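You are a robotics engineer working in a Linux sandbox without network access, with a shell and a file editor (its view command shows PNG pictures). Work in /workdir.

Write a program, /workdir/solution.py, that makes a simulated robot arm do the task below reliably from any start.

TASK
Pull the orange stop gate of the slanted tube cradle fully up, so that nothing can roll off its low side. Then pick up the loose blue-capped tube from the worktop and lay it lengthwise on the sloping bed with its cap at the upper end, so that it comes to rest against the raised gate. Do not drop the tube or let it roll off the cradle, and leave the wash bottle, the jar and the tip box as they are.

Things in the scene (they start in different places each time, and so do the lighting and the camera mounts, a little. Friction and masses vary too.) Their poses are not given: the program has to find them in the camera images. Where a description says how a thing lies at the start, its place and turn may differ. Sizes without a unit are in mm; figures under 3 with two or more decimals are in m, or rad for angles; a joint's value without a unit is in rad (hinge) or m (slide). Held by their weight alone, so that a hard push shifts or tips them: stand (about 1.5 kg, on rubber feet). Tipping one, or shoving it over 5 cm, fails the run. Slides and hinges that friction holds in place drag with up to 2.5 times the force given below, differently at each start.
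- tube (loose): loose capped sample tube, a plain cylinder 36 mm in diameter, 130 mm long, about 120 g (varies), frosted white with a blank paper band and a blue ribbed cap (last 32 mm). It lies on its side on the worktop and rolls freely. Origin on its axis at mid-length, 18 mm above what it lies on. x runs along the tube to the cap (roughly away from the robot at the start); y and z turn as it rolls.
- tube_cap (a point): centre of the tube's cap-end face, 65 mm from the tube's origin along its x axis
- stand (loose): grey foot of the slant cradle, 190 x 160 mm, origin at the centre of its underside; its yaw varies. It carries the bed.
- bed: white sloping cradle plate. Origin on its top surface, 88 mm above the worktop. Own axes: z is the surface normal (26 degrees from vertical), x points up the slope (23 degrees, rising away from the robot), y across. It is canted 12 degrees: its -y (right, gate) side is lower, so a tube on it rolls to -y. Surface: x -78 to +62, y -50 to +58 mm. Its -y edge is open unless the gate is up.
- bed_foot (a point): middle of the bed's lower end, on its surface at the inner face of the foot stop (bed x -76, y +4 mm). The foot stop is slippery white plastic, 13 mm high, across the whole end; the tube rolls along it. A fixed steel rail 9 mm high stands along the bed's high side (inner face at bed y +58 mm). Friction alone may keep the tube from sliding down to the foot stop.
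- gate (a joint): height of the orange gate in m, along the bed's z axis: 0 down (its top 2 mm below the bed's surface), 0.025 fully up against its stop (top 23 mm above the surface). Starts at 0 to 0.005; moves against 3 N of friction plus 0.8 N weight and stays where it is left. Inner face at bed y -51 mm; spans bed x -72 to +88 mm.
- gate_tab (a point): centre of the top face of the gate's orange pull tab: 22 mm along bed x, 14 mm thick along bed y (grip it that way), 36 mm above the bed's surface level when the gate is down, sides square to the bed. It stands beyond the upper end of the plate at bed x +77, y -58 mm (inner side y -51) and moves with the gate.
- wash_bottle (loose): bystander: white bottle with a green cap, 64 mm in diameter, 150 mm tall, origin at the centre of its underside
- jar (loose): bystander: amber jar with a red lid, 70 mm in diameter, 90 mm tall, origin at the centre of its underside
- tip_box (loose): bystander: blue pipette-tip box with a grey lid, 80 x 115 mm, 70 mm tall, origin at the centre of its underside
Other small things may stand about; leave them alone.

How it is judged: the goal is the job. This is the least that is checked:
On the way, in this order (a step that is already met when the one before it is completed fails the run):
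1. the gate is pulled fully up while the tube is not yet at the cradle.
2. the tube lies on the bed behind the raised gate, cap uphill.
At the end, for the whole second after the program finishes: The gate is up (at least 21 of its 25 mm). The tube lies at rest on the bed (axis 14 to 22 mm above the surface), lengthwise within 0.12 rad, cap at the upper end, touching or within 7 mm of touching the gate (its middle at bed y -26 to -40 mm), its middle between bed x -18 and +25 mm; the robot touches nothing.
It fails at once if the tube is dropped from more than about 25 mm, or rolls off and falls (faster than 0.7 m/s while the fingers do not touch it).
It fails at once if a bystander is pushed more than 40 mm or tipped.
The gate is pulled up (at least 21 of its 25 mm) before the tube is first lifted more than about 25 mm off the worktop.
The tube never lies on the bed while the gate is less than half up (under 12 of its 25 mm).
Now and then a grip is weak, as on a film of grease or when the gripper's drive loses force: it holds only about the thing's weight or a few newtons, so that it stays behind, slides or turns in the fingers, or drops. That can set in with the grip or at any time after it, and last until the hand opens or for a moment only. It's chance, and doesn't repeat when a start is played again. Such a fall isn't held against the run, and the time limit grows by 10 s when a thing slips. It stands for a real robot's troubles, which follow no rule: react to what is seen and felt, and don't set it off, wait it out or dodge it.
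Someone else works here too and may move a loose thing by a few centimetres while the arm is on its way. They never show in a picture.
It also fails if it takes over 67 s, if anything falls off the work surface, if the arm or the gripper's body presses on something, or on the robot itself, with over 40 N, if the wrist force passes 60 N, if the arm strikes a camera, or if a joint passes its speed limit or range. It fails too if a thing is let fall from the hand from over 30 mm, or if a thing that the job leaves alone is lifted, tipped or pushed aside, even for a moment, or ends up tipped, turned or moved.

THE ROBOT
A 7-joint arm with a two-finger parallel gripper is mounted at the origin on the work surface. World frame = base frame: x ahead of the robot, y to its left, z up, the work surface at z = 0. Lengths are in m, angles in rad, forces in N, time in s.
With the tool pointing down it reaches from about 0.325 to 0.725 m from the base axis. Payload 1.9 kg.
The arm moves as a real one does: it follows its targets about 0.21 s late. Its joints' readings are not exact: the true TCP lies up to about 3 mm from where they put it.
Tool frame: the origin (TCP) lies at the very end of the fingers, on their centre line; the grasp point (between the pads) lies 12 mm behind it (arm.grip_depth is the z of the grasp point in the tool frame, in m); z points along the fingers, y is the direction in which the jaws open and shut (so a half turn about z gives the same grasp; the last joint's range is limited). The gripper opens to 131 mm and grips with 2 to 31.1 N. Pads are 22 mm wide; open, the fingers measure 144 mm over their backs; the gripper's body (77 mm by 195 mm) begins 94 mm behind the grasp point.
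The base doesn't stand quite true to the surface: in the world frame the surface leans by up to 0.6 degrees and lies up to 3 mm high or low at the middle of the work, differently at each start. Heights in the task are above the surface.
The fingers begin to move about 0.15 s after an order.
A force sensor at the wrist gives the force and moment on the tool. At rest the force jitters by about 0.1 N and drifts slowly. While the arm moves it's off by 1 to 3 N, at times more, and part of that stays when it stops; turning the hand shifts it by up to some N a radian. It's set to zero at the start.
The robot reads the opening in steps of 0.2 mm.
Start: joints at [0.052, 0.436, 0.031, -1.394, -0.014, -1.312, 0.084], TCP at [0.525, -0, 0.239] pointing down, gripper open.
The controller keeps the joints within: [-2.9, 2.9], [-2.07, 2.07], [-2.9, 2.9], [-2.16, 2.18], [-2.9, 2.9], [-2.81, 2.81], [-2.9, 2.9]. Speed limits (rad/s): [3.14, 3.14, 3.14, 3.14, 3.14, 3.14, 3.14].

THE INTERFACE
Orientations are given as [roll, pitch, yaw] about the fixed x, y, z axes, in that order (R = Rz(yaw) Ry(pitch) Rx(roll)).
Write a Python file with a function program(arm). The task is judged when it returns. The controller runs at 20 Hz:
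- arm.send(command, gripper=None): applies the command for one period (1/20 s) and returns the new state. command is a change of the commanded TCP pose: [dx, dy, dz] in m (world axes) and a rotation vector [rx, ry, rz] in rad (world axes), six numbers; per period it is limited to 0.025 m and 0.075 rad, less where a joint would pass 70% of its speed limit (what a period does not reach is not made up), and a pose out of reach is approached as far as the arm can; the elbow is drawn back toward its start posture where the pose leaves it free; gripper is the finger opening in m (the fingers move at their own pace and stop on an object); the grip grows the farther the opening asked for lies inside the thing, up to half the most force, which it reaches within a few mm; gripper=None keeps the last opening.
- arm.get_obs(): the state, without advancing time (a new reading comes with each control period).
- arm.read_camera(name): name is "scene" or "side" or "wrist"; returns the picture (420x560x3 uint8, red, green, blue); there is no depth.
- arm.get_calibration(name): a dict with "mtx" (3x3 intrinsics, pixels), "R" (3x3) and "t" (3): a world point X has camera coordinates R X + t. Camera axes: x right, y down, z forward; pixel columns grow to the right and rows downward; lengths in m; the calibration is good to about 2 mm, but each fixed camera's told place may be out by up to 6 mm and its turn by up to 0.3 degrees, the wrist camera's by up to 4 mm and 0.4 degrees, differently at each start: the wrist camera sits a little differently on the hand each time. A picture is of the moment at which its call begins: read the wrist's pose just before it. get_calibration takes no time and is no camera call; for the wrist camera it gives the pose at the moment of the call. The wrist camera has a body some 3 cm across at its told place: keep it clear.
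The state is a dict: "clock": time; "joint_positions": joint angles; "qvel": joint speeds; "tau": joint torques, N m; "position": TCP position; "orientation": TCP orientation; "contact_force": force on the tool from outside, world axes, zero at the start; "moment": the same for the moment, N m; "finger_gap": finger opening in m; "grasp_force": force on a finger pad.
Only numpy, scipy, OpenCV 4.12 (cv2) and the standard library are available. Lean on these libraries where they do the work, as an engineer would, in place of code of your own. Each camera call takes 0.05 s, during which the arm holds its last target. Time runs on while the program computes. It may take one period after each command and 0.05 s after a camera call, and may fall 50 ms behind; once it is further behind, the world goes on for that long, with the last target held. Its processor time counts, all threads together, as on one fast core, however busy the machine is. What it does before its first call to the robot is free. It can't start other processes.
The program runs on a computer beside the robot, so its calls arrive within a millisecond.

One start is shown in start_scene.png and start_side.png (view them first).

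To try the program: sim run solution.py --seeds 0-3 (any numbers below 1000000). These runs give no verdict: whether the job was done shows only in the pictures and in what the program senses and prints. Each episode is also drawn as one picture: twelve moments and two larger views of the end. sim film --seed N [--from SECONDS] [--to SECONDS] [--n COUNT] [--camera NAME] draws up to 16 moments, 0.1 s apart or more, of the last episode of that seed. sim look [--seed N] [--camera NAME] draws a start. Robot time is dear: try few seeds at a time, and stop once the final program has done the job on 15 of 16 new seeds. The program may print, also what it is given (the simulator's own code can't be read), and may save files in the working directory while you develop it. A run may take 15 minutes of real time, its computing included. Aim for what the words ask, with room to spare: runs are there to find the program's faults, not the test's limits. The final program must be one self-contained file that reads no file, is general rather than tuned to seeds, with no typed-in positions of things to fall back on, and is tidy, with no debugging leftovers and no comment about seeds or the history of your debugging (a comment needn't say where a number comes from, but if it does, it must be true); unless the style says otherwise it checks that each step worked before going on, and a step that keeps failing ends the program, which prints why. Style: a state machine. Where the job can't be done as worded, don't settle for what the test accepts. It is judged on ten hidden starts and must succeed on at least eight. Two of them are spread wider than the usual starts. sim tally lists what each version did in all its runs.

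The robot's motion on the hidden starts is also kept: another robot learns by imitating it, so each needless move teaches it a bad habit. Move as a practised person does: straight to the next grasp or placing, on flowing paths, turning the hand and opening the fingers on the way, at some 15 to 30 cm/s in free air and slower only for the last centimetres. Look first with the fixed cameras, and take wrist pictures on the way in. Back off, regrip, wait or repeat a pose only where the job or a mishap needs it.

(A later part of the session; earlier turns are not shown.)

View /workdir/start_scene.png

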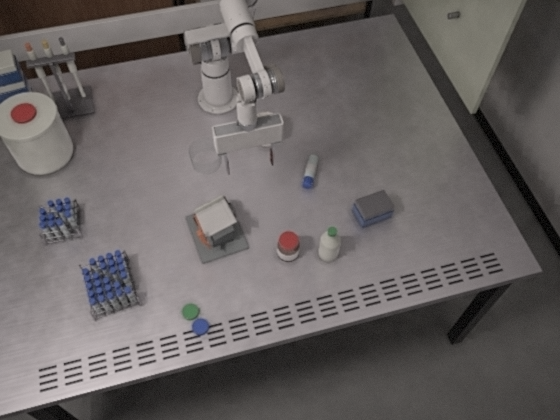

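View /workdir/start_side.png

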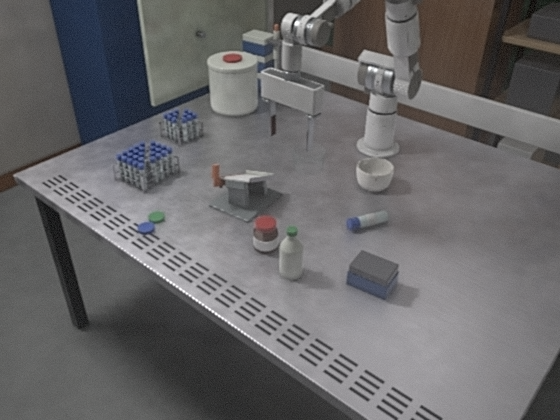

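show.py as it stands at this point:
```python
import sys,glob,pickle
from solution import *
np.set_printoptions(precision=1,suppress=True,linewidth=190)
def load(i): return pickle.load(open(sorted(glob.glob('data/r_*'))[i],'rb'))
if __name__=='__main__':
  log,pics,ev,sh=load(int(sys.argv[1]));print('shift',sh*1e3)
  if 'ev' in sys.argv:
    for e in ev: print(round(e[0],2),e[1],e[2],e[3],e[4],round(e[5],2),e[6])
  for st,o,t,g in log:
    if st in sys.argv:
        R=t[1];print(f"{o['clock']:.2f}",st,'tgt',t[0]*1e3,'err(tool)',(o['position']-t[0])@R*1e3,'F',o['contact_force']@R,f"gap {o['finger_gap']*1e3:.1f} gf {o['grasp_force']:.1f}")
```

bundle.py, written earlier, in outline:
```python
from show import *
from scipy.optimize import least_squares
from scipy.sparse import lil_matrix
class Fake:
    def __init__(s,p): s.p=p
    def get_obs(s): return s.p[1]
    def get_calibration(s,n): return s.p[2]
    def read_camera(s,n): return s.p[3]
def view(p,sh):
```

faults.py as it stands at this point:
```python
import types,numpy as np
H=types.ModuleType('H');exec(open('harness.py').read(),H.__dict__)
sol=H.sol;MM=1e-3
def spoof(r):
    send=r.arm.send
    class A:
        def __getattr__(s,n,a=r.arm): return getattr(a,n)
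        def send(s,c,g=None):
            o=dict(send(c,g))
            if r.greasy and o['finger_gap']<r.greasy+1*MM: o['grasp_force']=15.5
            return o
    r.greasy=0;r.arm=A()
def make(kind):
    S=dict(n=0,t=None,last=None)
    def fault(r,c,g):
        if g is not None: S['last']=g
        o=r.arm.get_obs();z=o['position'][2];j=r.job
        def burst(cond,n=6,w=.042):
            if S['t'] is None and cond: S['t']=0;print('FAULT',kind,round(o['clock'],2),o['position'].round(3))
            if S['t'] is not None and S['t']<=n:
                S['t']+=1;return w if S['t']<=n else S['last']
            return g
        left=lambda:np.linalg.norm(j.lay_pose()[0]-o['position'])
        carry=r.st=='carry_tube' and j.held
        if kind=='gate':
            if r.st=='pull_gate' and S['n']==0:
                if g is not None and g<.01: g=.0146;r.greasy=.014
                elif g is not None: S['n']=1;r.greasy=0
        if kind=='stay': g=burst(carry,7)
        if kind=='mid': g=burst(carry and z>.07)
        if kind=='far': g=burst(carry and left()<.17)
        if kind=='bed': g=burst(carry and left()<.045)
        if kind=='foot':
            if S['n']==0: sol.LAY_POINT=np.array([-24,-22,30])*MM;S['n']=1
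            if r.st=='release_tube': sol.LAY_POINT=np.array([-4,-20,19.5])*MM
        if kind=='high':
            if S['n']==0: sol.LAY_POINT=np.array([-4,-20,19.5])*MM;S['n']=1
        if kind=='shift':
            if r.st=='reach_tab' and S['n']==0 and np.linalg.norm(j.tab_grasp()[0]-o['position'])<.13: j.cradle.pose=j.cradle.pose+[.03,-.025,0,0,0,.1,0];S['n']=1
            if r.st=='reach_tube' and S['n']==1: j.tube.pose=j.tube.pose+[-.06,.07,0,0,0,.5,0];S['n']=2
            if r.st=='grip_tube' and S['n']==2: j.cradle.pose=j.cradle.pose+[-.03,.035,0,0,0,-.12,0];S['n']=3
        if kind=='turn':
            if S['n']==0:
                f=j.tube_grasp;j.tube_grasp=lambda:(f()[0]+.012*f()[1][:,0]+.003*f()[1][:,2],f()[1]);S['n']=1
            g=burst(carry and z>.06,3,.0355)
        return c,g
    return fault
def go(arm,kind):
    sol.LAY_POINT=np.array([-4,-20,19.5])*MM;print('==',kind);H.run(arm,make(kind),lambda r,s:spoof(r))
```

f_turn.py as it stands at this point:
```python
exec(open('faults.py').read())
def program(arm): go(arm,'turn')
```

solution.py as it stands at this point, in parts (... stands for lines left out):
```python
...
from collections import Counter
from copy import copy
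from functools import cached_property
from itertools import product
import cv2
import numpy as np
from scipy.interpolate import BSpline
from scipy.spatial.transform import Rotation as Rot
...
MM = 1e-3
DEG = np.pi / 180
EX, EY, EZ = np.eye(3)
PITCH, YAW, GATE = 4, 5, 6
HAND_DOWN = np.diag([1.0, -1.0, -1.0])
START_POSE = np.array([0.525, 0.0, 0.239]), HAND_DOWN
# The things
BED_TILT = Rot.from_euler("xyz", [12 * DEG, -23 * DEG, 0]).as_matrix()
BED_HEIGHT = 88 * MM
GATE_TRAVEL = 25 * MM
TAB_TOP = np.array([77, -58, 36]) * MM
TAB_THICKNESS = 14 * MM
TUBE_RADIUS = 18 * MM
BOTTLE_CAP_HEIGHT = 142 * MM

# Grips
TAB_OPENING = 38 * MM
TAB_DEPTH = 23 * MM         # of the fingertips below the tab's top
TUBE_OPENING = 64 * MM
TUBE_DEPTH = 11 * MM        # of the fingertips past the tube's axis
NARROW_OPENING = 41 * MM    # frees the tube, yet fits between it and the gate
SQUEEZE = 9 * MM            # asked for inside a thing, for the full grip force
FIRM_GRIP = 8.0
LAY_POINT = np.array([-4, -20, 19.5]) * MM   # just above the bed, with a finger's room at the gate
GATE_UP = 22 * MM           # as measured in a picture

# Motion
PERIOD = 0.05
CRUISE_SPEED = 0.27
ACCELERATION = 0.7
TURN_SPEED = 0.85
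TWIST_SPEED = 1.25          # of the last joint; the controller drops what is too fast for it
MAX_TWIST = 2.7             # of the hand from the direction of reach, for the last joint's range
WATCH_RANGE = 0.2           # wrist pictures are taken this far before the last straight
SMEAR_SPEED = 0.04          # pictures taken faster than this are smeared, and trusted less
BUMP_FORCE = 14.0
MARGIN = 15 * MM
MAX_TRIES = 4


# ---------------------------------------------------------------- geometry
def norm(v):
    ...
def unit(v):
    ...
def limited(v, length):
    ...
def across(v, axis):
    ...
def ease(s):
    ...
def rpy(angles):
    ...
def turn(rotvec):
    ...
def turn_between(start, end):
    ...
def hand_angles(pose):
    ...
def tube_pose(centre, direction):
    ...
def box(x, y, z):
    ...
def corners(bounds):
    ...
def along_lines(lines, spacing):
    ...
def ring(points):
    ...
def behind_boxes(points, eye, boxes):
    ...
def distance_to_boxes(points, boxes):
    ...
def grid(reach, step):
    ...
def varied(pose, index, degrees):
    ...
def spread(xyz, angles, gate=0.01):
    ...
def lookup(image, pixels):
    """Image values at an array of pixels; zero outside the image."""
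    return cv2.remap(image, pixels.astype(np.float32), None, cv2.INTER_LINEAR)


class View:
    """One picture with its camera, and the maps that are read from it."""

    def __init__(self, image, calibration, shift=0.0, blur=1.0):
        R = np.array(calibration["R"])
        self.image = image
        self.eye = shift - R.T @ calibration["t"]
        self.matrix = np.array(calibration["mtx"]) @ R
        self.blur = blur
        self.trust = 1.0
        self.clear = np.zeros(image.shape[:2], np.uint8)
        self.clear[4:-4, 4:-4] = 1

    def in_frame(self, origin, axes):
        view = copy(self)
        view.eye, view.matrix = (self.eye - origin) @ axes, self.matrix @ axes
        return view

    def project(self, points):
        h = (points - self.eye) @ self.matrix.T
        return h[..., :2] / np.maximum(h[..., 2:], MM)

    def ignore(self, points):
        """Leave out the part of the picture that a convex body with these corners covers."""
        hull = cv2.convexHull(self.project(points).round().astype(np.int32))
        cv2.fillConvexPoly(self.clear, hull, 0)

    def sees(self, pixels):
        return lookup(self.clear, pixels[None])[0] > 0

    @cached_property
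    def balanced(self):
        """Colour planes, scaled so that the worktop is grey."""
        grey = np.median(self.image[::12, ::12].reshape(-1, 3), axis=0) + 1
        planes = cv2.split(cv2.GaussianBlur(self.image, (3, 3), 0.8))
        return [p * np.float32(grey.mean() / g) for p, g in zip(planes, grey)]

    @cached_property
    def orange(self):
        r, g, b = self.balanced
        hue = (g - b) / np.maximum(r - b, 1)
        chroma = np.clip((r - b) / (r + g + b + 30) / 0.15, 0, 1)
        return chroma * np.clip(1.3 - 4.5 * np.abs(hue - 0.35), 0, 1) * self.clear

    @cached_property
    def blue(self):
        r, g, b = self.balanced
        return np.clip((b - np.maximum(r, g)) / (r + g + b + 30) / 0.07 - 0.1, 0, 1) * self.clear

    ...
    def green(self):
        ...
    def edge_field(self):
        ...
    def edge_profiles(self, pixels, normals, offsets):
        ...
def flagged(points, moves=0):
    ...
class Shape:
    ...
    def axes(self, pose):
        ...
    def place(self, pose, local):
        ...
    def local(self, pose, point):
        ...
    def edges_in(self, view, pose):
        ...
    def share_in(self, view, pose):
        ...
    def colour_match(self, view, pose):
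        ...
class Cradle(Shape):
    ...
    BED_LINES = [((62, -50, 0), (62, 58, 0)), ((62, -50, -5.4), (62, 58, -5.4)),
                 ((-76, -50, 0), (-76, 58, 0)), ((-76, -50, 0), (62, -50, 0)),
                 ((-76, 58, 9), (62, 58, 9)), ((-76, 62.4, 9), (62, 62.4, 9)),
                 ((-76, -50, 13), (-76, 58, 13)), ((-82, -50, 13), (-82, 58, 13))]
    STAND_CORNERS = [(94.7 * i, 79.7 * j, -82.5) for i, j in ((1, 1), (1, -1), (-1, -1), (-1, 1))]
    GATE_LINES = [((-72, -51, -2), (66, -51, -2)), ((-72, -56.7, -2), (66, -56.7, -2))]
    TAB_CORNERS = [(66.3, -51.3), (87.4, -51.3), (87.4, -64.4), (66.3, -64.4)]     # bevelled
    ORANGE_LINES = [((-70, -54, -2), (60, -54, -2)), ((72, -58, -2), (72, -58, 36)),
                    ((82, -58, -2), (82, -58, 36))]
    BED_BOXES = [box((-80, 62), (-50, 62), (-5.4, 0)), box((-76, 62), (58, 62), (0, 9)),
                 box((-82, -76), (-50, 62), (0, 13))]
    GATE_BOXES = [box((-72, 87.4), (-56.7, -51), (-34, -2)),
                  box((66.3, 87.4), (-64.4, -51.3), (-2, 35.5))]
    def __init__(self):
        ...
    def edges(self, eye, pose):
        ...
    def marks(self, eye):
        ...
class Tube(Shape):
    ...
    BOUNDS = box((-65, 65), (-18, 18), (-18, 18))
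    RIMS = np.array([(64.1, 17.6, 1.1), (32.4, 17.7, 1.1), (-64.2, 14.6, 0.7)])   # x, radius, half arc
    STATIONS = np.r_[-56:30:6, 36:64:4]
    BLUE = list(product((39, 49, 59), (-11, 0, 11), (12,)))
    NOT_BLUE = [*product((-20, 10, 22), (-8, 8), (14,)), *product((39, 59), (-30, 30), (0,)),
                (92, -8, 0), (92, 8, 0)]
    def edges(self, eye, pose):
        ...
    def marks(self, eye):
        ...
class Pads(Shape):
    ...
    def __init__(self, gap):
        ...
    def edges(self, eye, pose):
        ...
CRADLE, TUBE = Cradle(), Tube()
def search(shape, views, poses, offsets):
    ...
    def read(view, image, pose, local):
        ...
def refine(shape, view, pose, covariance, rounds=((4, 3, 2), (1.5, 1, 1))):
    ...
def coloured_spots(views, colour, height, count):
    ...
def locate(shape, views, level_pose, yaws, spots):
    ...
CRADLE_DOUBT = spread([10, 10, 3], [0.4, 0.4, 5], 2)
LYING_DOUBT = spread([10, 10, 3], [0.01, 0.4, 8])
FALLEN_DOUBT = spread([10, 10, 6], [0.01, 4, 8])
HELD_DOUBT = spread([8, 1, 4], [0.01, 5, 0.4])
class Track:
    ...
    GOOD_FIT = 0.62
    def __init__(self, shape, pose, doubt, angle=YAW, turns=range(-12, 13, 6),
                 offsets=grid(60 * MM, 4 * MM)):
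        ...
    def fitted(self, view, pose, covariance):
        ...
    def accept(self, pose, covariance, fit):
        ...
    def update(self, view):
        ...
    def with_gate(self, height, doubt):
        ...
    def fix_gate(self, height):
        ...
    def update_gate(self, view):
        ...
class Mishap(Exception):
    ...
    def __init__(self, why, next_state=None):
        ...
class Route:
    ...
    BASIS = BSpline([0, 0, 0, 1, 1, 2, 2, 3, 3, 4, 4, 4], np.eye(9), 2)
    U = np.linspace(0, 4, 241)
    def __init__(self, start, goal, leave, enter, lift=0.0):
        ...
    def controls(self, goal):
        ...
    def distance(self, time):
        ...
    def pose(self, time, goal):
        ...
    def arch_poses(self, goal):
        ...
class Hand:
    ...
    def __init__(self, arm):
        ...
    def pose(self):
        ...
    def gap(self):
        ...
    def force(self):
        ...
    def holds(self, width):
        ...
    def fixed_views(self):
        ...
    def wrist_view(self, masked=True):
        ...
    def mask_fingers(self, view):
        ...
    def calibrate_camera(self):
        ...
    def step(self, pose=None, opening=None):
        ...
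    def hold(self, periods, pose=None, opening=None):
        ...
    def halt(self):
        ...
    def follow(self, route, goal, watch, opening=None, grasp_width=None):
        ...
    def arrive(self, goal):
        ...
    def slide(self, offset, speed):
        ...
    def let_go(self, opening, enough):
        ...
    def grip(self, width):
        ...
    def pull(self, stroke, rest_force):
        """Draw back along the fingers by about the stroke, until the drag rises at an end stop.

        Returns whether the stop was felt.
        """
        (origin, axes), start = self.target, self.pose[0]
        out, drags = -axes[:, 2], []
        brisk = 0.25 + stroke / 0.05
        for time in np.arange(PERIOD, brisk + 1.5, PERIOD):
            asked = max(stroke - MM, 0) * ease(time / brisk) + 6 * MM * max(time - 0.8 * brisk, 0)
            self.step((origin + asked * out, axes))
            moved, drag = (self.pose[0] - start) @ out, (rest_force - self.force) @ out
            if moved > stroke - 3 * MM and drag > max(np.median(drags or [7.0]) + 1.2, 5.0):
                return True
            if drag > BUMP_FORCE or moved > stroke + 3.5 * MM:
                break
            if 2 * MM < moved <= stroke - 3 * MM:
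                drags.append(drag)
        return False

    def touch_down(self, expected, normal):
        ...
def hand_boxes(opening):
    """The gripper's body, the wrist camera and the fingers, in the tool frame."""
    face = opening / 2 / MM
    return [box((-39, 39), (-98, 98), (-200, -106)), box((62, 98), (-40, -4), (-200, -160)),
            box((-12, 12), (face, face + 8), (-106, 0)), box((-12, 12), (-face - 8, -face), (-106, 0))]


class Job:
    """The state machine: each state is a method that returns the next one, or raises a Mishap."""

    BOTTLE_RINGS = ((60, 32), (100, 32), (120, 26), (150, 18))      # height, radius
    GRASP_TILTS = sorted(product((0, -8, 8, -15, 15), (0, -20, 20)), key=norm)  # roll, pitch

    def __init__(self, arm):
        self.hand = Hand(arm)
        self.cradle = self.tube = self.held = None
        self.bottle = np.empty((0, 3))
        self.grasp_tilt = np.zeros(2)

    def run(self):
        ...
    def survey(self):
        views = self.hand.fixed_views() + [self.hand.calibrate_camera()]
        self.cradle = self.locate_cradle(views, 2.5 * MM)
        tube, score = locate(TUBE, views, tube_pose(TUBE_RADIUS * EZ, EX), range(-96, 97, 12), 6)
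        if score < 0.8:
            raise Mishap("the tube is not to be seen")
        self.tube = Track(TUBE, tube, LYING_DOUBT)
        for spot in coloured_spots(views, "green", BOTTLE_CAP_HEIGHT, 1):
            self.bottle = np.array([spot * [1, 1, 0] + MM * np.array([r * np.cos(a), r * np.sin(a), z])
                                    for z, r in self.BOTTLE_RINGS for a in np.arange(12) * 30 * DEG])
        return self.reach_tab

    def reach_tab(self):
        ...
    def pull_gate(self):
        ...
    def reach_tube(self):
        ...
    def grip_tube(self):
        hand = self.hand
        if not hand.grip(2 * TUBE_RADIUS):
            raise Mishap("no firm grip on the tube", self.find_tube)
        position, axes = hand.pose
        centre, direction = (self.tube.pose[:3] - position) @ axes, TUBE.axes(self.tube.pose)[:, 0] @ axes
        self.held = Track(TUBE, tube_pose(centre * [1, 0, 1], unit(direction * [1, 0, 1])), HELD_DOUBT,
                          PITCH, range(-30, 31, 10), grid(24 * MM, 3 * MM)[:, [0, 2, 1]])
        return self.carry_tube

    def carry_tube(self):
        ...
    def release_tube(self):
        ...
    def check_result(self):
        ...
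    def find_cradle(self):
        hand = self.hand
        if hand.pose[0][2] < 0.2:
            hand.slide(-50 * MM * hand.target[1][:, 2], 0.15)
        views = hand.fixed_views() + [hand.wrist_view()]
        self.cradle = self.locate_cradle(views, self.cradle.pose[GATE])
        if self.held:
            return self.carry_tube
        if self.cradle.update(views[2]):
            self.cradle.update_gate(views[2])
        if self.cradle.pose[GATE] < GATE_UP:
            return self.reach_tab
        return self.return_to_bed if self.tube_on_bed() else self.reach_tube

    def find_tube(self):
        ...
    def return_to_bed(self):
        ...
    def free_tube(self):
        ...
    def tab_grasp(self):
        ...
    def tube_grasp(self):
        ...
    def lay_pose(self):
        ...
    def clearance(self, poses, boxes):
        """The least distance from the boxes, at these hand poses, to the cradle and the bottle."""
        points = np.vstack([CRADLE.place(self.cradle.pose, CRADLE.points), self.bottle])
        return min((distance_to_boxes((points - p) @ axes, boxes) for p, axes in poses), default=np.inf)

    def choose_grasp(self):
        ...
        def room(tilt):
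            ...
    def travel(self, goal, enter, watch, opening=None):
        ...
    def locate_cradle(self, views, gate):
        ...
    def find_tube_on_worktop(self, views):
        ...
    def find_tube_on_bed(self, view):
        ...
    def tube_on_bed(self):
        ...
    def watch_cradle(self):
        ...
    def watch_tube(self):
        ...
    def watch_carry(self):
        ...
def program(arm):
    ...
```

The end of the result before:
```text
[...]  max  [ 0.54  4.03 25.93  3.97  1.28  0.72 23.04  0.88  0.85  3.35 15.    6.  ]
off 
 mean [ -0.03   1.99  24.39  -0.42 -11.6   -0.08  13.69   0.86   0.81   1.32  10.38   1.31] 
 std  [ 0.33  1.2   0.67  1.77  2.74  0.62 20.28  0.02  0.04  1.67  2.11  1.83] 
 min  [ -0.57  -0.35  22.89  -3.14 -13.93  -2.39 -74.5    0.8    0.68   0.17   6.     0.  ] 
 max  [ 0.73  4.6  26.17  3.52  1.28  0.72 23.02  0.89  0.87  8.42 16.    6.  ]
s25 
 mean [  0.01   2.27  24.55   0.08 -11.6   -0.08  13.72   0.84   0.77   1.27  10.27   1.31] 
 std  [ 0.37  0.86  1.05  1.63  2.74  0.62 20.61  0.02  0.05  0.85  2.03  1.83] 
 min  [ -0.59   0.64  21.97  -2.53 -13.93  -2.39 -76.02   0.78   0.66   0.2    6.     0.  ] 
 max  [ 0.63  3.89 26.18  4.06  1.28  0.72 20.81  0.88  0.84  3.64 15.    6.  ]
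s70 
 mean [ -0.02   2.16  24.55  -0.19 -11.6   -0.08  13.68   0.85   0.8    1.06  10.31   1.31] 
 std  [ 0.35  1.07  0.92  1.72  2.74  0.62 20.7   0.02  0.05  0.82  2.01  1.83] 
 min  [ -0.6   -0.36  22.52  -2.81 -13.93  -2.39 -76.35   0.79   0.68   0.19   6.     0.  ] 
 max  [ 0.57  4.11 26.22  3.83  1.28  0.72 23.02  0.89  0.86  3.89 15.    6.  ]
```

```bash
cd /workdir; python3 - <<'E'
s=open('solution.py').read()
def rep(a,b,n=1):
    global s
    assert s.count(a)==n,(a,s.count(a))
    s=s.replace(a,b)
rep("SMEAR_SPEED = 0.04","SMEAR_SPEED = 0.06")
rep("BOTTLE_CAP_HEIGHT = 142 * MM\n",'''# The wash bottle and the jar: their top's colour and height, and (height, radius) rings in mm
TALL_BYSTANDERS = [("green", 142 * MM, ((60, 32), (100, 32), (120, 26), (150, 18))),
                   ("red", 85 * MM, ((30, 35), (60, 35), (90, 35)))]
''')
rep("    BOTTLE_RINGS = ((60, 32), (100, 32), (120, 26), (150, 18))      # height, radius\n","")
a=s.index('        for spot in coloured_spots(views, "green"');b=s.index('        return self.reach_tab\n\n    def reach_tab')
s=s[:a]+'''        self.bystanders = [spot * [1, 1, 0] + MM * np.array([r * np.cos(a), r * np.sin(a), z])
                           for colour, height, rings in TALL_BYSTANDERS
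                           for spot in coloured_spots(views, colour, height, 1)
                           for z, r in rings for a in np.arange(12) * 30 * DEG]
'''+s[b:]
rep("self.bottle = np.empty((0, 3))","self.bystanders = []")
rep("CRADLE.points), self.bottle])","CRADLE.points), *self.bystanders])")
rep("to the cradle and the bottle.","to the cradle and tall bystanders.")
rep('''    @cached_property
    def edge_field''','''    @cached_property
    def red(self):
        r, g, b = self.balanced
        return np.clip((r - g - 2 * np.abs(g - b)) / (r + g + b + 30) / 0.12 - 0.15, 0, 1) * self.clear

    @cached_property
    def edge_field''')
rep("PITCH, range(-30, 31, 10), grid(24 * MM, 3 * MM)","PITCH, range(-60, 61, 15), grid(28 * MM, 4 * MM)")
open('solution.py','w').write(s)
f=open('faults.py').read()
f=f.replace("        if kind=='turn':","""        if kind=='late':
            if S['n']==0:
                f=j.tube_grasp;j.tube_grasp=lambda:(f()[0]+(S['n']==1)*.012*f()[1][:,1],f()[1]);S['n']=1
            if S['n']==1 and r.st=='reach_tube' and j.hand.target[0][2]<.032: S['n']=2;print('jump',o['clock'])
            if r.st=='pull_gate':
                S['k']=S.get('k',0)+1
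                if S['k']%3==0: r.read_camera('wrist')
        if kind=='turn':""")
open('faults.py','w').write(f)
E
printf "exec(open('faults.py').read())\ndef program(arm): go(arm,'late')\n" > f_late.py
sim run f_late.py --seeds 47; python3 show.py -1 reach_tube | tail -42 | cut -c1-100
cat > t11.py <<'E'
from bundle import *
log,pics,ev,sh=load(-1);q=[e for e in ev if e[1]=='reach_tab'][-1][4]/U;q0=q.copy()
for p in pics:
    if p[4]=='pull_gate':
        v=view(p,sh);best=max((refine(CRADLE,v,q+np.eye(7)[6]*d*MM,spread([2,2,2],[1,1,.5],2),((2,1.5),(1,1))) for d in(0,3,6)),key=lambda f:f[2]);q=best[0];print(round(p[1]['clock'],2),(q-q0)*U,round(best[2],2))
out=[];seen=set()
for r in range(-len(glob.glob('data/r_*')),0):
    log,pics,ev,sh=load(r)
    if tuple(sh.round(4)) in seen: continue
    seen.add(tuple(sh.round(4)))
    V=[View(p[3],p[2]) for p in pics[:2]]+[view(pics[2],sh)];im=V[0].image.copy();t=[e for e in ev if e[2]=='tube' and e[3]][0][4]/U;d=[]
    for c,h,_ in TALL_BYSTANDERS:
        for sp in coloured_spots(V,c,h,1): cv2.circle(im,tuple(V[0].project(sp).astype(int)),14,(0,255,0) if c=='green' else (255,255,0),1);d.append(round(norm(sp[:2]-t[:2])*1e3))
    cv2.putText(im,str(d),(185,145),0,.45,(255,255,0));out.append(im[130:310,180:440])
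while len(out)%6: out.append(out[0]*0)
cv2.imwrite('m.png',np.vstack([np.hstack(out[j:j+6]) for j in range(0,len(out),6)])[...,::-1])
E
python3 t11.py
```

View /workdir/m.png

```text
seed 47: ran (15.72 s, 0.23 s of it while the program computed)
  peaks (forces smoothed over 0.04 s; joint_speed as a share of its limit): {'wrist_N': 11.01, 'joint_speed': 0.19}
  printed:
    == late
    gate True 23.5 0.85; jump 8.125
    gate True 24.3 0.88; Done: the tube rests against the raised gate, cap uphill.
    tube on bed [-11.  -33.3  17.1] angle 0.028 fit 0.91 tilt [0. 0.]
    survey@0.0 reach_tab@0.4 pull_gate@2.7 reach_tube@5.6 grip_tube@9.4 carry_tube@9.8 release_tube@13.1 check_result@14.2 end 14.4
    data/r_1799223363614.pk
seed 47 drawn, picture: /workdir/pics/film_40_47.png
1 run
6.88 reach_tube tgt [578.9 -34.1 149.2] err(tool) [ 14.1  48.3 -14.6] F [-0.4  0.4  0.8] gap 64.0 gf
6.92 reach_tube tgt [577.  -21.1 146.2] err(tool) [ 13.4  48.4 -15.3] F [ 1.6  1.8 -0. ] gap 64.0 gf
6.97 reach_tube tgt [575.   -8.1 143.2] err(tool) [ 12.   48.6 -15.5] F [ 3.   0.5 -0.3] gap 64.0 gf
7.03 reach_tube tgt [573.1   4.9 140. ] err(tool) [ 10.2  48.7 -15.3] F [ 1.5 -1.   1.1] gap 64.0 gf
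7.08 reach_tube tgt [571.2  17.9 136.7] err(tool) [  9.2  48.9 -15.5] F [2.7 0.4 0.6] gap 64.0 gf 0.
7.12 reach_tube tgt [569.3  30.8 133.3] err(tool) [  8.2  49.4 -15.9] F [ 2.4 -1.   0.8] gap 64.0 gf
7.17 reach_tube tgt [567.4  43.7 129.7] err(tool) [  7.3  49.9 -16.3] F [ 1.2  1.1 -0.2] gap 64.0 gf
7.28 reach_tube tgt [565.1  55.5 125.8] err(tool) [  5.2  36.  -13. ] F [1.5 2.3 0.3] gap 64.0 gf 0.
7.33 reach_tube tgt [562.9  67.5 121.8] err(tool) [  4.4  37.8 -14.2] F [0.3 0.9 1.5] gap 64.0 gf 0.
7.38 reach_tube tgt [560.8  79.7 117.5] err(tool) [  3.6  41.9 -15.9] F [ 1.1  1.1 -0.9] gap 64.0 gf
7.42 reach_tube tgt [558.8  91.9 113. ] err(tool) [  2.7  44.9 -17.3] F [ 1.9  0.7 -0.4] gap 64.0 gf
7.53 reach_tube tgt [556.9 104.2 108.1] err(tool) [  1.5  34.2 -14.4] F [1.6 1.2 2. ] gap 64.0 gf 0.
7.58 reach_tube tgt [555.  116.4 102.8] err(tool) [  0.5  37.1 -16.4] F [ 0.3 -0.5  1.3] gap 64.0 gf
7.62 reach_tube tgt [553.1 128.4  97.1] err(tool) [ -0.1  41.7 -19. ] F [ 0.8 -0.5 -0.2] gap 64.0 gf
7.67 reach_tube tgt [551.3 140.2  90.9] err(tool) [ -0.6  44.4 -21.3] F [ 2.   0.1 -1.5] gap 64.0 gf
7.78 reach_tube tgt [549.7 151.7  83.7] err(tool) [ -0.9  32.9 -18.7] F [0.8 0.3 2.7] gap 64.0 gf 0.
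7.83 reach_tube tgt [548.1 162.4  75.5] err(tool) [ -1.7  34.6 -22.4] F [-0.4 -0.5  1. ] gap 64.0 gf
7.88 reach_tube tgt [546.9 171.   66.8] err(tool) [ -1.7  35.9 -26.9] F [ 0.1  0.  -0.7] gap 64.0 gf
7.92 reach_tube tgt [546.  176.7  58. ] err(tool) [ -1.3  33.2 -30.1] F [-1.2  0.3  0.6] gap 64.0 gf
8.03 reach_tube tgt [546.  179.6  49.5] err(tool) [ -1.5  17.4 -24.5] F [ 2.   0.8 -0.5] gap 64.0 gf
8.07 reach_tube tgt [546.2 180.1  41.1] err(tool) [ -1.8  11.8 -26.5] F [ 1.   1.  -0.4] gap 64.0 gf
8.12 reach_tube tgt [546.3 180.2  33.9] err(tool) [ -0.7   8.3 -27.9] F [-0.2 -0.1 -0.5] gap 64.0 gf
8.18 reach_tube tgt [546.4 180.3  27.9] err(tool) [  0.4   5.5 -27.3] F [ 1.  -0.8  0.9] gap 64.0 gf
8.28 reach_tube tgt [546.4 180.3  29. ] err(tool) [ -0.3   2.4 -12. ] F [1.4 0.  0.2] gap 64.0 gf 0.
8.32 reach_tube tgt [546.4 180.3  33.1] err(tool) [-1.   1.9 -2.8] F [ 1.7 -1.   0.5] gap 64.0 gf 0.
8.38 reach_tube tgt [546.4 180.3  39.1] err(tool) [-1.   1.7  5.7] F [ 0.5 -0.4  0.5] gap 64.0 gf 0.
8.43 reach_tube tgt [546.4 180.2  46.8] err(tool) [-0.9  1.5 13.6] F [ 0.6 -0.4  0.6] gap 64.0 gf 0.
8.53 reach_tube tgt [545.6 183.6  50.4] err(tool) [-0.7  4.5 12.7] F [0.8 0.7 0.5] gap 64.0 gf 0.0
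8.57 reach_tube tgt [545.  186.5  48. ] err(tool) [-0.   7.3  6.7] F [ 0.4 -0.4 -0.1] gap 64.0 gf 0.
8.62 reach_tube tgt [544.5 188.4  42.5] err(tool) [ 0.6  8.3 -1.8] F [ 0.4  0.1 -0.4] gap 64.0 gf 0.
8.68 reach_tube tgt [544.2 189.4  36.1] err(tool) [ 1.2  7.5 -9.5] F [-0.3  0.6 -0.6] gap 64.0 gf 0.
8.78 reach_tube tgt [544.  190.3  30.1] err(tool) [  0.4   3.7 -12.5] F [ 0.8 -1.2 -0. ] gap 64.0 gf
8.82 reach_tube tgt [543.9 190.8  24.8] err(tool) [  0.3   3.  -15. ] F [ 1.  -0.6 -0.2] gap 64.0 gf
8.88 reach_tube tgt [543.7 191.2  20.2] err(tool) [  0.7   2.6 -16.4] F [ 0.7 -1.   0.2] gap 64.0 gf
8.93 reach_tube tgt [543.7 191.4  16.3] err(tool) [  0.9   2.2 -16.3] F [1.  0.1 2.1] gap 64.0 gf 0.
9.03 reach_tube tgt [543.6 191.5  13. ] err(tool) [ -0.2   1.  -10.9] F [-0.6 -0.5  1. ] gap 64.0 gf
9.07 reach_tube tgt [543.6 191.6  10.2] err(tool) [ -0.4   0.7 -10.3] F [ 0.2 -0.4 -0.5] gap 64.0 gf
9.12 reach_tube tgt [543.6 191.6   7.8] err(tool) [ -0.    0.6 -10.1] F [ 0.   0.  -0.4] gap 64.0 gf
9.18 reach_tube tgt [543.6 191.6   5.9] err(tool) [ 0.2  0.5 -9.4] F [ 0.3 -0.5  0.1] gap 64.0 gf 0.
9.28 reach_tube tgt [543.6 191.6   4.3] err(tool) [-0.2  0.3 -5.8] F [ 1.3 -0.1  0.3] gap 64.0 gf 0.
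9.32 reach_tube tgt [543.6 191.6   3.7] err(tool) [-0.2  0.2 -4.6] F [ 0.9 -0.1  0.5] gap 64.0 gf 0.
9.38 reach_tube tgt [543.6 191.6   3.6] err(tool) [-0.   0.1 -3.3] F [ 0.7 -0.3  0.5] gap 64.0 gf 0.
2.83 [-0.3  0.2  0.9 -0.2 -0.1 -0.1  1.2] 0.89
3.02 [-0.2  0.1  1.  -0.3 -0.1 -0.2  3.8] 0.88
3.23 [-0.2  0.1  1.  -0.3 -0.1 -0.2  3.8] 0.0
3.42 [-0.2  0.1  1.  -0.3 -0.1 -0.2  3.8] 0.0
3.62 [-1.6  0.5  0.9 -0.6  0.7 -0.3  6.5] 0.68
3.83 [ 0.7  0.2  2.  -1.7  1.8  0.1  6.5] 0.68
4.03 [ 1.4 -0.3  2.4 -1.9  3.5  0.9 12.3] 0.61
4.22 [ 3.3 -1.6  2.6 -1.8  3.4  1.4 17.8] 0.64
4.42 [ 4.2 -2.   2.7 -1.8  3.4  1.6 18.2] 0.66
4.62 [ 4.4 -2.1  2.9 -1.8  3.4  1.8 21.3] 0.68
4.83 [ 4.6 -2.3  3.4 -1.9  3.4  2.  26.6] 0.67
5.03 [ 4.7 -2.5  3.8 -1.8  3.3  1.9 26. ] 0.68
5.22 [ 4.6 -3.3  5.3 -2.1  3.1  1.9 25.7] 0.67
5.42 [ 4.5 -4.1  6.7 -2.3  3.   2.  28. ] 0.71
5.53 [ 5.3 -5.4  5.2 -2.2  3.6  2.2 27.4] 0.71
```

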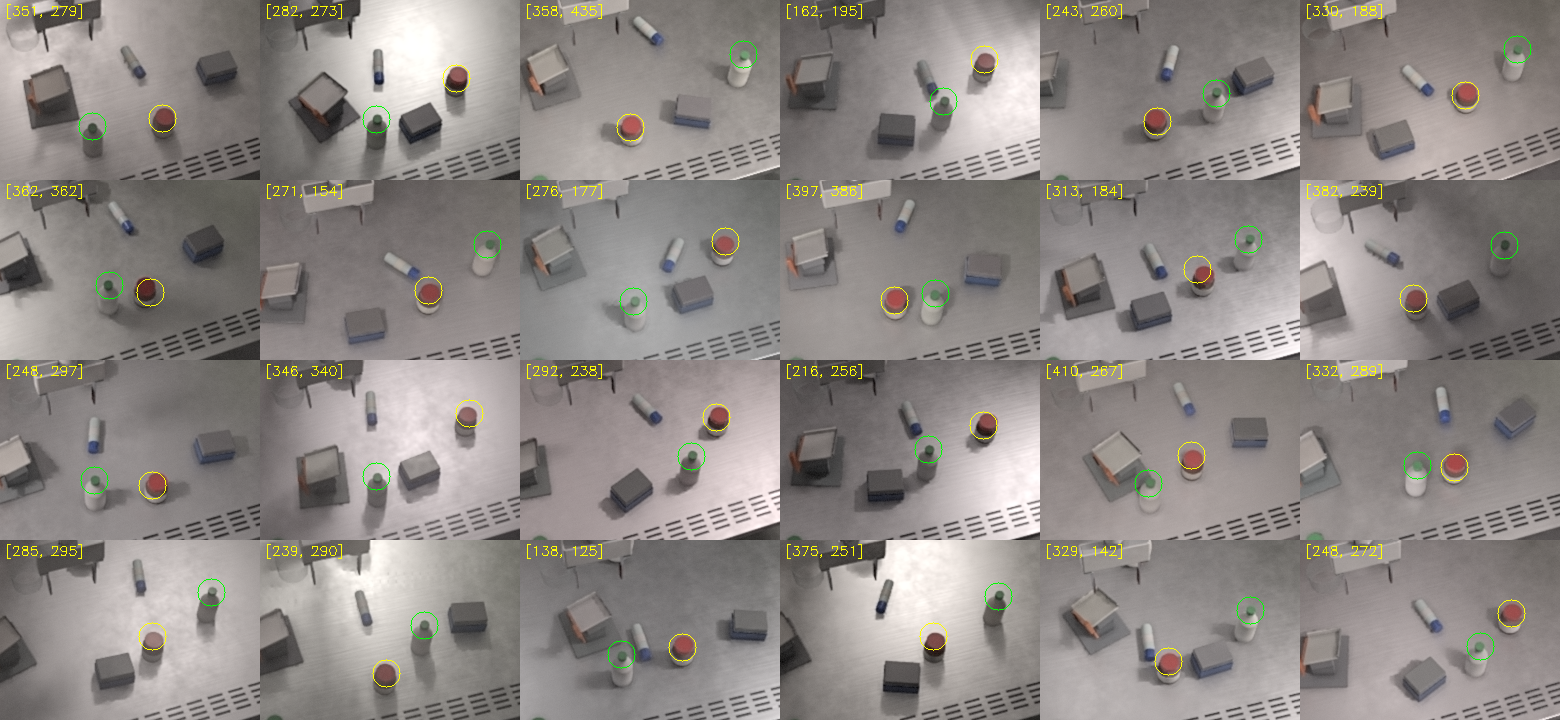

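```bash
cd /workdir; cat > t12.py <<'E'
from bundle import *
log,pics,ev,sh=load(-1);q=[e for e in ev if e[1]=='reach_tab'][-1][4]/U;out=[]
P=[p for p in pics if p[4]=='pull_gate']
for p in [P[i] for i in (1,4,5,7,10,13)]:
    v=view(p,sh);f=2;x,y=110,170;im=cv2.resize(cv2.convertScaleAbs(p[3],alpha=1.3)[y:y+240,x:x+280],None,fx=f,fy=f,interpolation=cv2.INTER_CUBIC)
    pts,px,_=CRADLE.edges_in(v,q)
    for u in px[pts[:,3]==0]: cv2.circle(im,tuple((((u.clip(-999,999)-[x,y]+.5)*f-.5)*16).round().astype(int)),16,(0,255,0),-1,cv2.LINE_AA,4)
    cv2.putText(im,f"{p[1]['clock']:.2f}",(5,15),0,.5,(255,255,0));out.append(im)
cv2.imwrite('m.png',np.vstack([np.hstack(out[j:j+3]) for j in range(0,len(out),3)])[...,::-1])
E
python3 t12.py; python3 show.py -1 pull_gate | cut -c1-110 | awk 'NR%2'
```

View /workdir/m.png

```text
shift [-2.9 -0.7 -1.6]
2.83 pull_gate tgt [ 651.3 -262.2  119.7] err(tool) [ 0.6  0.1 -0.8] F [-0.4 -0.1  0.4] gap 38.0 gf 0.0
2.98 pull_gate tgt [ 651.3 -262.2  119.7] err(tool) [ 0.4 -0.7  0.1] F [-0.6 -0.3  0.3] gap 24.7 gf 0.0
3.12 pull_gate tgt [ 651.3 -262.2  119.7] err(tool) [ 0.3 -0.6  0.2] F [-0.8 -0.8 -1.3] gap 13.8 gf 15.5
3.23 pull_gate tgt [ 651.2 -262.2  120. ] err(tool) [ 0.2 -0.6  0.6] F [-0.6 -1.1 -2.3] gap 13.8 gf 15.5
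3.38 pull_gate tgt [ 650.3 -262.4  122. ] err(tool) [ 0.3 -0.6  2.8] F [-0.1 -1.5 -2.5] gap 14.0 gf 15.5
3.52 pull_gate tgt [ 648.7 -262.8  125.3] err(tool) [ 0.2 -0.6  6.3] F [1.5 0.4 4.5] gap 14.0 gf 15.5
3.62 pull_gate tgt [ 646.9 -263.2  129.3] err(tool) [-2.4  0.1  9.5] F [-0.2 -0.3  6.8] gap 14.0 gf 15.6
3.77 pull_gate tgt [ 645.  -263.5  133.2] err(tool) [-6.4  1.1  9.8] F [-4.6  1.   8.9] gap 14.0 gf 15.5
3.92 pull_gate tgt [ 643.6 -263.9  136.3] err(tool) [-4.7  0.4  7.3] F [-5.   1.3  8.9] gap 13.8 gf 15.6
4.03 pull_gate tgt [ 642.6 -264.1  138.4] err(tool) [-3.8  0.3  6.5] F [-5.7  1.   8.9] gap 14.0 gf 15.6
4.17 pull_gate tgt [ 642.4 -264.1  139. ] err(tool) [-1.8  0.5  3. ] F [-5.5  1.7  8.3] gap 14.0 gf 15.6
4.33 pull_gate tgt [ 642.1 -264.2  139.5] err(tool) [-0.9  0.6  1.7] F [-5.9  2.1  8.2] gap 14.0 gf 15.6
4.42 pull_gate tgt [ 641.9 -264.2  140.1] err(tool) [-0.7  0.4  1.7] F [-5.6  1.8  8.4] gap 14.0 gf 15.6
4.58 pull_gate tgt [ 641.6 -264.3  140.6] err(tool) [-0.5  0.3  1.4] F [-5.5  1.8  8.4] gap 14.0 gf 15.6
4.72 pull_gate tgt [ 641.4 -264.3  141.1] err(tool) [-0.4  0.1  1.4] F [-5.8  1.5  8.6] gap 14.0 gf 15.6
4.83 pull_gate tgt [ 641.1 -264.4  141.7] err(tool) [-0.3  0.1  1.6] F [-5.7  1.6  8.8] gap 14.0 gf 15.6
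4.97 pull_gate tgt [ 640.8 -264.4  142.2] err(tool) [-0.2  0.   1.5] F [-5.9  1.5  9.1] gap 14.0 gf 15.6
5.12 pull_gate tgt [ 640.6 -264.5  142.8] err(tool) [-0.2  0.   1.5] F [-5.7  1.4  9.9] gap 14.0 gf 15.7
5.22 pull_gate tgt [ 640.3 -264.6  143.3] err(tool) [-0.2 -0.   1.6] F [-5.7  1.4 10. ] gap 14.0 gf 15.7
5.38 pull_gate tgt [ 640.9 -264.3  141.8] err(tool) [ 0.2 -0.  -0.7] F [-5.5  1.1  9.8] gap 14.0 gf 15.6
5.53 pull_gate tgt [ 640.9 -264.3  141.8] err(tool) [ 8.5  1.8 -5.7] F [ 0.1  1.4 -0.8] gap 27.3 gf 0.0
```

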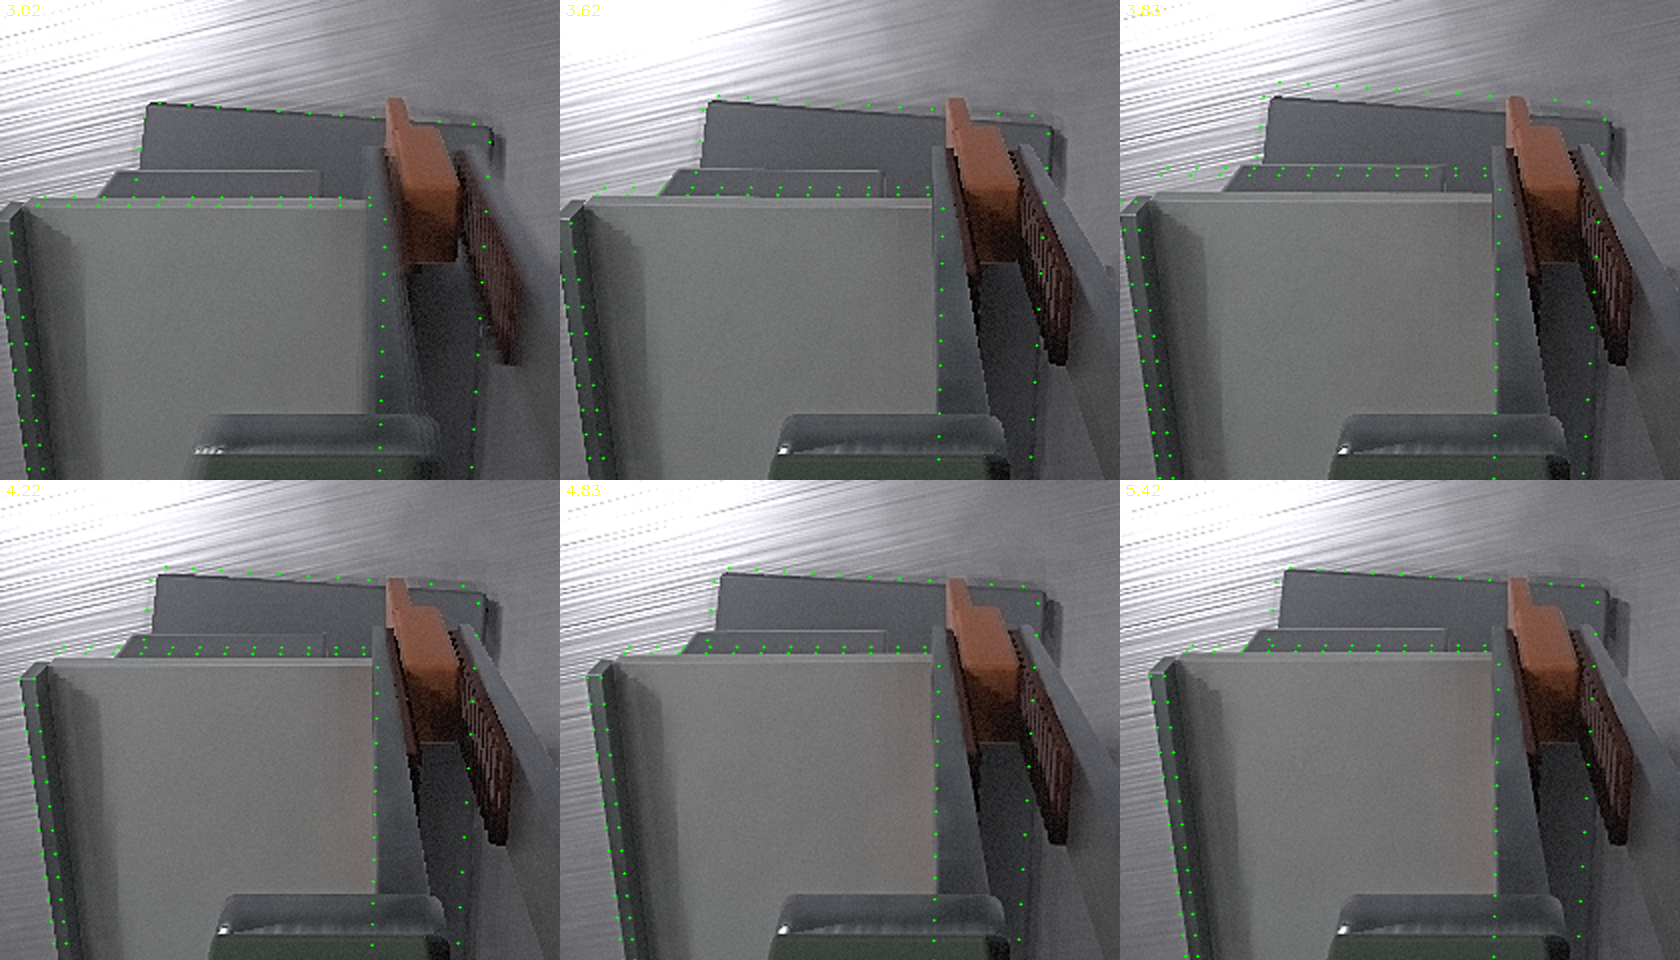

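```bash
cd /workdir; python3 - <<'E'
s=open('solution.py').read()
def rep(a,b,n=1):
    global s
    assert s.count(a)==n,(a,s.count(a))
    s=s.replace(a,b)
rep('''            self.step((origin + asked * out, axes))
''','''            lean = PULL_LEAN * ease(time / 0.25) * (1 - ease((time - 0.35) / 0.6))
            self.step((origin + asked * out + lean * axes[:, 0], axes))
''')
rep("GATE_UP = 22","PULL_LEAN = 5 * MM          # uphill as the pull sets in, so that the stand does not rock back\nGATE_UP = 22")
open('solution.py','w').write(s)
f=open('faults.py').read()
f=f.replace("        if kind=='turn':","""        if kind=='pull':
            if r.st=='pull_gate' and o['finger_gap']<.016:
                S['k']=S.get('k',0)+1
                if S['k'] in(9,12,15,19,24): r.read_camera('wrist')
            if r.st=='reach_tube': raise SystemExit
        if kind=='turn':""").replace(";H.run(arm,make(kind),lambda r,s:spoof(r))","\n    try: H.run(arm,make(kind),lambda r,s:spoof(r))\n    except SystemExit: pass")
open('faults.py','w').write(f)
E
printf "exec(open('faults.py').read())\ndef program(arm): go(arm,'pull')\n" > f_pull.py
sim run f_pull.py --seeds 43 | grep -E "gate|peaks"; sim run f_pull.py --seeds 47| grep -E "gate|peaks"; for r in -2 -1; do python3 show.py $r pull_gate | cut -c1-110 | awk 'NR%2'; python3 show.py $r ev | tail -3; done; sed -i 's/\[P\[i\] for i in (1,4,5,7,10,13)\]/P[:6]/' t12.py; python3 t12.py
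```

View /workdir/m.png

```text
  peaks (forces smoothed over 0.04 s; joint_speed as a share of its limit): {'wrist_N': 8.54, 'joint_speed': 0.33}
    gate True 25.2 0.9; tube on bed [ -55.   533.2 -165.6] angle 0.595 fit 0.0 tilt [0. 0.]
    survey@0.0 reach_tab@0.4 pull_gate@2.8 reach_tube@4.5 end 4.5
  peaks (forces smoothed over 0.04 s; joint_speed as a share of its limit): {'wrist_N': 9.82, 'joint_speed': 0.19}
    gate True 25.7 0.87; tube on bed [-170.9  346.8  -71.4] angle 0.577 fit 0.0 tilt [0. 0.]
    survey@0.0 reach_tab@0.4 pull_gate@2.7 reach_tube@5.2 end 5.2
shift [-4.2 -1.1  1.4]
2.92 pull_gate tgt [ 628.5 -295.5  124.6] err(tool) [-0.3  0.5 -0.5] F [ 0.1 -0.4 -0.6] gap 38.0 gf 0.0
3.02 pull_gate tgt [ 628.5 -295.5  124.6] err(tool) [-0.6  0.3  0.6] F [ 0.7 -0.6 -0.5] gap 33.3 gf 0.0
3.12 pull_gate tgt [ 628.5 -295.5  124.6] err(tool) [-0.2 -0.2  1.1] F [-0.1 -0.  -0.5] gap 14.8 gf 0.0
3.23 pull_gate tgt [ 628.5 -295.5  124.6] err(tool) [-0.2 -0.5  1.1] F [ 0.2 -0.5 -0.2] gap 13.8 gf 15.5
3.33 pull_gate tgt [ 629.7 -295.5  126.3] err(tool) [-1.9 -0.5  2.2] F [-0.  -0.4  0.5] gap 13.8 gf 15.6
3.42 pull_gate tgt [ 631.1 -295.8  130.2] err(tool) [-4.7 -0.5  5.3] F [-0.6 -0.2  1.9] gap 13.8 gf 15.6
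3.52 pull_gate tgt [ 630.2 -296.9  134.1] err(tool) [-5.2 -0.5  8.8] F [-2.2 -0.1  4.3] gap 13.8 gf 15.6
3.67 pull_gate tgt [ 628.6 -298.2  138.2] err(tool) [-5.  -0.5  8.4] F [-5.3 -0.8  3.5] gap 13.8 gf 15.6
3.83 pull_gate tgt [ 626.6 -299.5  141.7] err(tool) [-2.7  0.1  7. ] F [-6.  -0.5  3.1] gap 13.8 gf 15.6
3.92 pull_gate tgt [ 624.5 -300.7  144.2] err(tool) [-0.8  0.4  6.7] F [-4.5 -0.1  2.9] gap 13.8 gf 15.6
4.08 pull_gate tgt [ 622.9 -301.5  145.3] err(tool) [0.5 0.4 4. ] F [-5.5 -0.5  3. ] gap 14.0 gf 15.6
4.17 pull_gate tgt [ 621.7 -301.9  145.4] err(tool) [1.6 0.4 2.5] F [-4.8 -0.2  6.2] gap 14.0 gf 15.6
4.33 pull_gate tgt [ 624.  -301.2  143.7] err(tool) [-0.2  0.1 -0.5] F [-3.8  1.2  7.3] gap 13.8 gf 15.6
4.42 pull_gate tgt [ 624.  -301.2  143.7] err(tool) [ 3.6  0.5 -2. ] F [ 0.3 -1.3  0.1] gap 18.5 gf 0.0
2.67 reach_tab cradle True [ 547.  -253.7   90.7   -0.4   -0.3   13.5    2.7] 0.89 9
4.47 pull_gate cradle True [ 549.7 -254.    90.9   -0.4   -0.3   13.4   25.2] 0.9 14
4.47 reach_tube tube True [391.1 279.2  18.    0.    0.  -12.    0. ] 0.0 14
shift [-2.9 -0.7 -1.6]
2.84 pull_gate tgt [ 651.3 -262.1  119.6] err(tool) [ 0.5 -0.  -0.7] F [-0.3 -0.3  0.2] gap 38.0 gf 0.0
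2.94 pull_gate tgt [ 651.3 -262.1  119.6] err(tool) [ 0.5 -0.7 -0.1] F [-0.6 -0.4  0.2] gap 33.3 gf 0.0
3.04 pull_gate tgt [ 651.3 -262.1  119.6] err(tool) [ 0.2 -0.3  0.2] F [-0.4  0.5  0.5] gap 14.8 gf 0.3
3.14 pull_gate tgt [ 651.3 -262.1  119.6] err(tool) [ 0.2 -0.6  0.2] F [-0.7 -1.  -1.5] gap 13.8 gf 15.5
3.24 pull_gate tgt [ 652.4 -262.7  121.3] err(tool) [-1.6 -0.6  1.5] F [-0.7 -1.3 -2.8] gap 13.8 gf 15.5
3.34 pull_gate tgt [ 653.5 -263.6  125.2] err(tool) [-4.3 -0.6  4.5] F [-0.7 -1.5 -2.1] gap 13.8 gf 15.5
3.44 pull_gate tgt [ 652.2 -264.1  129.1] err(tool) [-4.8 -0.6  8.6] F [-1.7 -0.4  3.5] gap 14.0 gf 15.5
3.59 pull_gate tgt [ 650.2 -264.5  133.1] err(tool) [-6.4  0.1 10.8] F [-3.8  0.9  9.3] gap 14.0 gf 15.6
3.74 pull_gate tgt [ 648.  -264.7  136.4] err(tool) [-4.6  0.1  8.5] F [-5.1  0.8  9. ] gap 13.8 gf 15.5
3.84 pull_gate tgt [ 645.7 -264.7  138.7] err(tool) [-2.4  0.1  7.7] F [-5.4  0.9  8.6] gap 13.8 gf 15.5
3.99 pull_gate tgt [ 644.1 -264.5  139.4] err(tool) [0.5 1.  3.6] F [-4.9  1.   9. ] gap 14.0 gf 15.6
4.09 pull_gate tgt [ 642.9 -264.3  139.5] err(tool) [1.4 1.  2.3] F [-5.   1.3  8.4] gap 14.0 gf 15.6
4.24 pull_gate tgt [ 642.  -264.2  139.7] err(tool) [1.7 1.2 1.1] F [-4.7  1.9  8.3] gap 14.0 gf 15.6
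4.34 pull_gate tgt [ 641.7 -264.2  140.3] err(tool) [1.5 1.1 1.1] F [-3.7  2.2  8.2] gap 14.0 gf 15.6
4.49 pull_gate tgt [ 641.4 -264.3  140.8] err(tool) [1.3 1.1 0.7] F [-3.5  2.5  8.4] gap 14.0 gf 15.6
4.59 pull_gate tgt [ 641.2 -264.3  141.3] err(tool) [1.2 0.9 1. ] F [-3.1  2.9  8.4] gap 14.0 gf 15.6
4.69 pull_gate tgt [ 640.9 -264.4  141.9] err(tool) [1.  0.9 1.2] F [-3.   2.6  8.6] gap 14.0 gf 15.6
4.79 pull_gate tgt [ 640.7 -264.4  142.4] err(tool) [0.8 0.7 1.3] F [-3.   2.8  8.8] gap 14.0 gf 15.6
4.89 pull_gate tgt [ 640.4 -264.5  143. ] err(tool) [0.6 0.5 1.4] F [-2.5  2.6  8.9] gap 14.0 gf 15.6
4.99 pull_gate tgt [ 641.5 -265.   141.9] err(tool) [-0.2 -0.1 -0.4] F [-3.   2.5  8.2] gap 14.0 gf 15.6
5.09 pull_gate tgt [ 641.5 -265.   141.9] err(tool) [ 1.9  0.3 -1.7] F [0.  1.4 1.5] gap 18.7 gf 0.0
2.44 reach_tab cradle True [ 600.8 -185.7   85.1   -0.5    0.1  -15.6    3.9] 0.87 8
5.14 pull_gate cradle True [ 601.4 -188.4   85.4   -0.5    0.1  -15.8   25.7] 0.87 14
5.14 reach_tube tube True [545.1 194.8  18.    0.    0.    9.    0. ] 0.0 14
```

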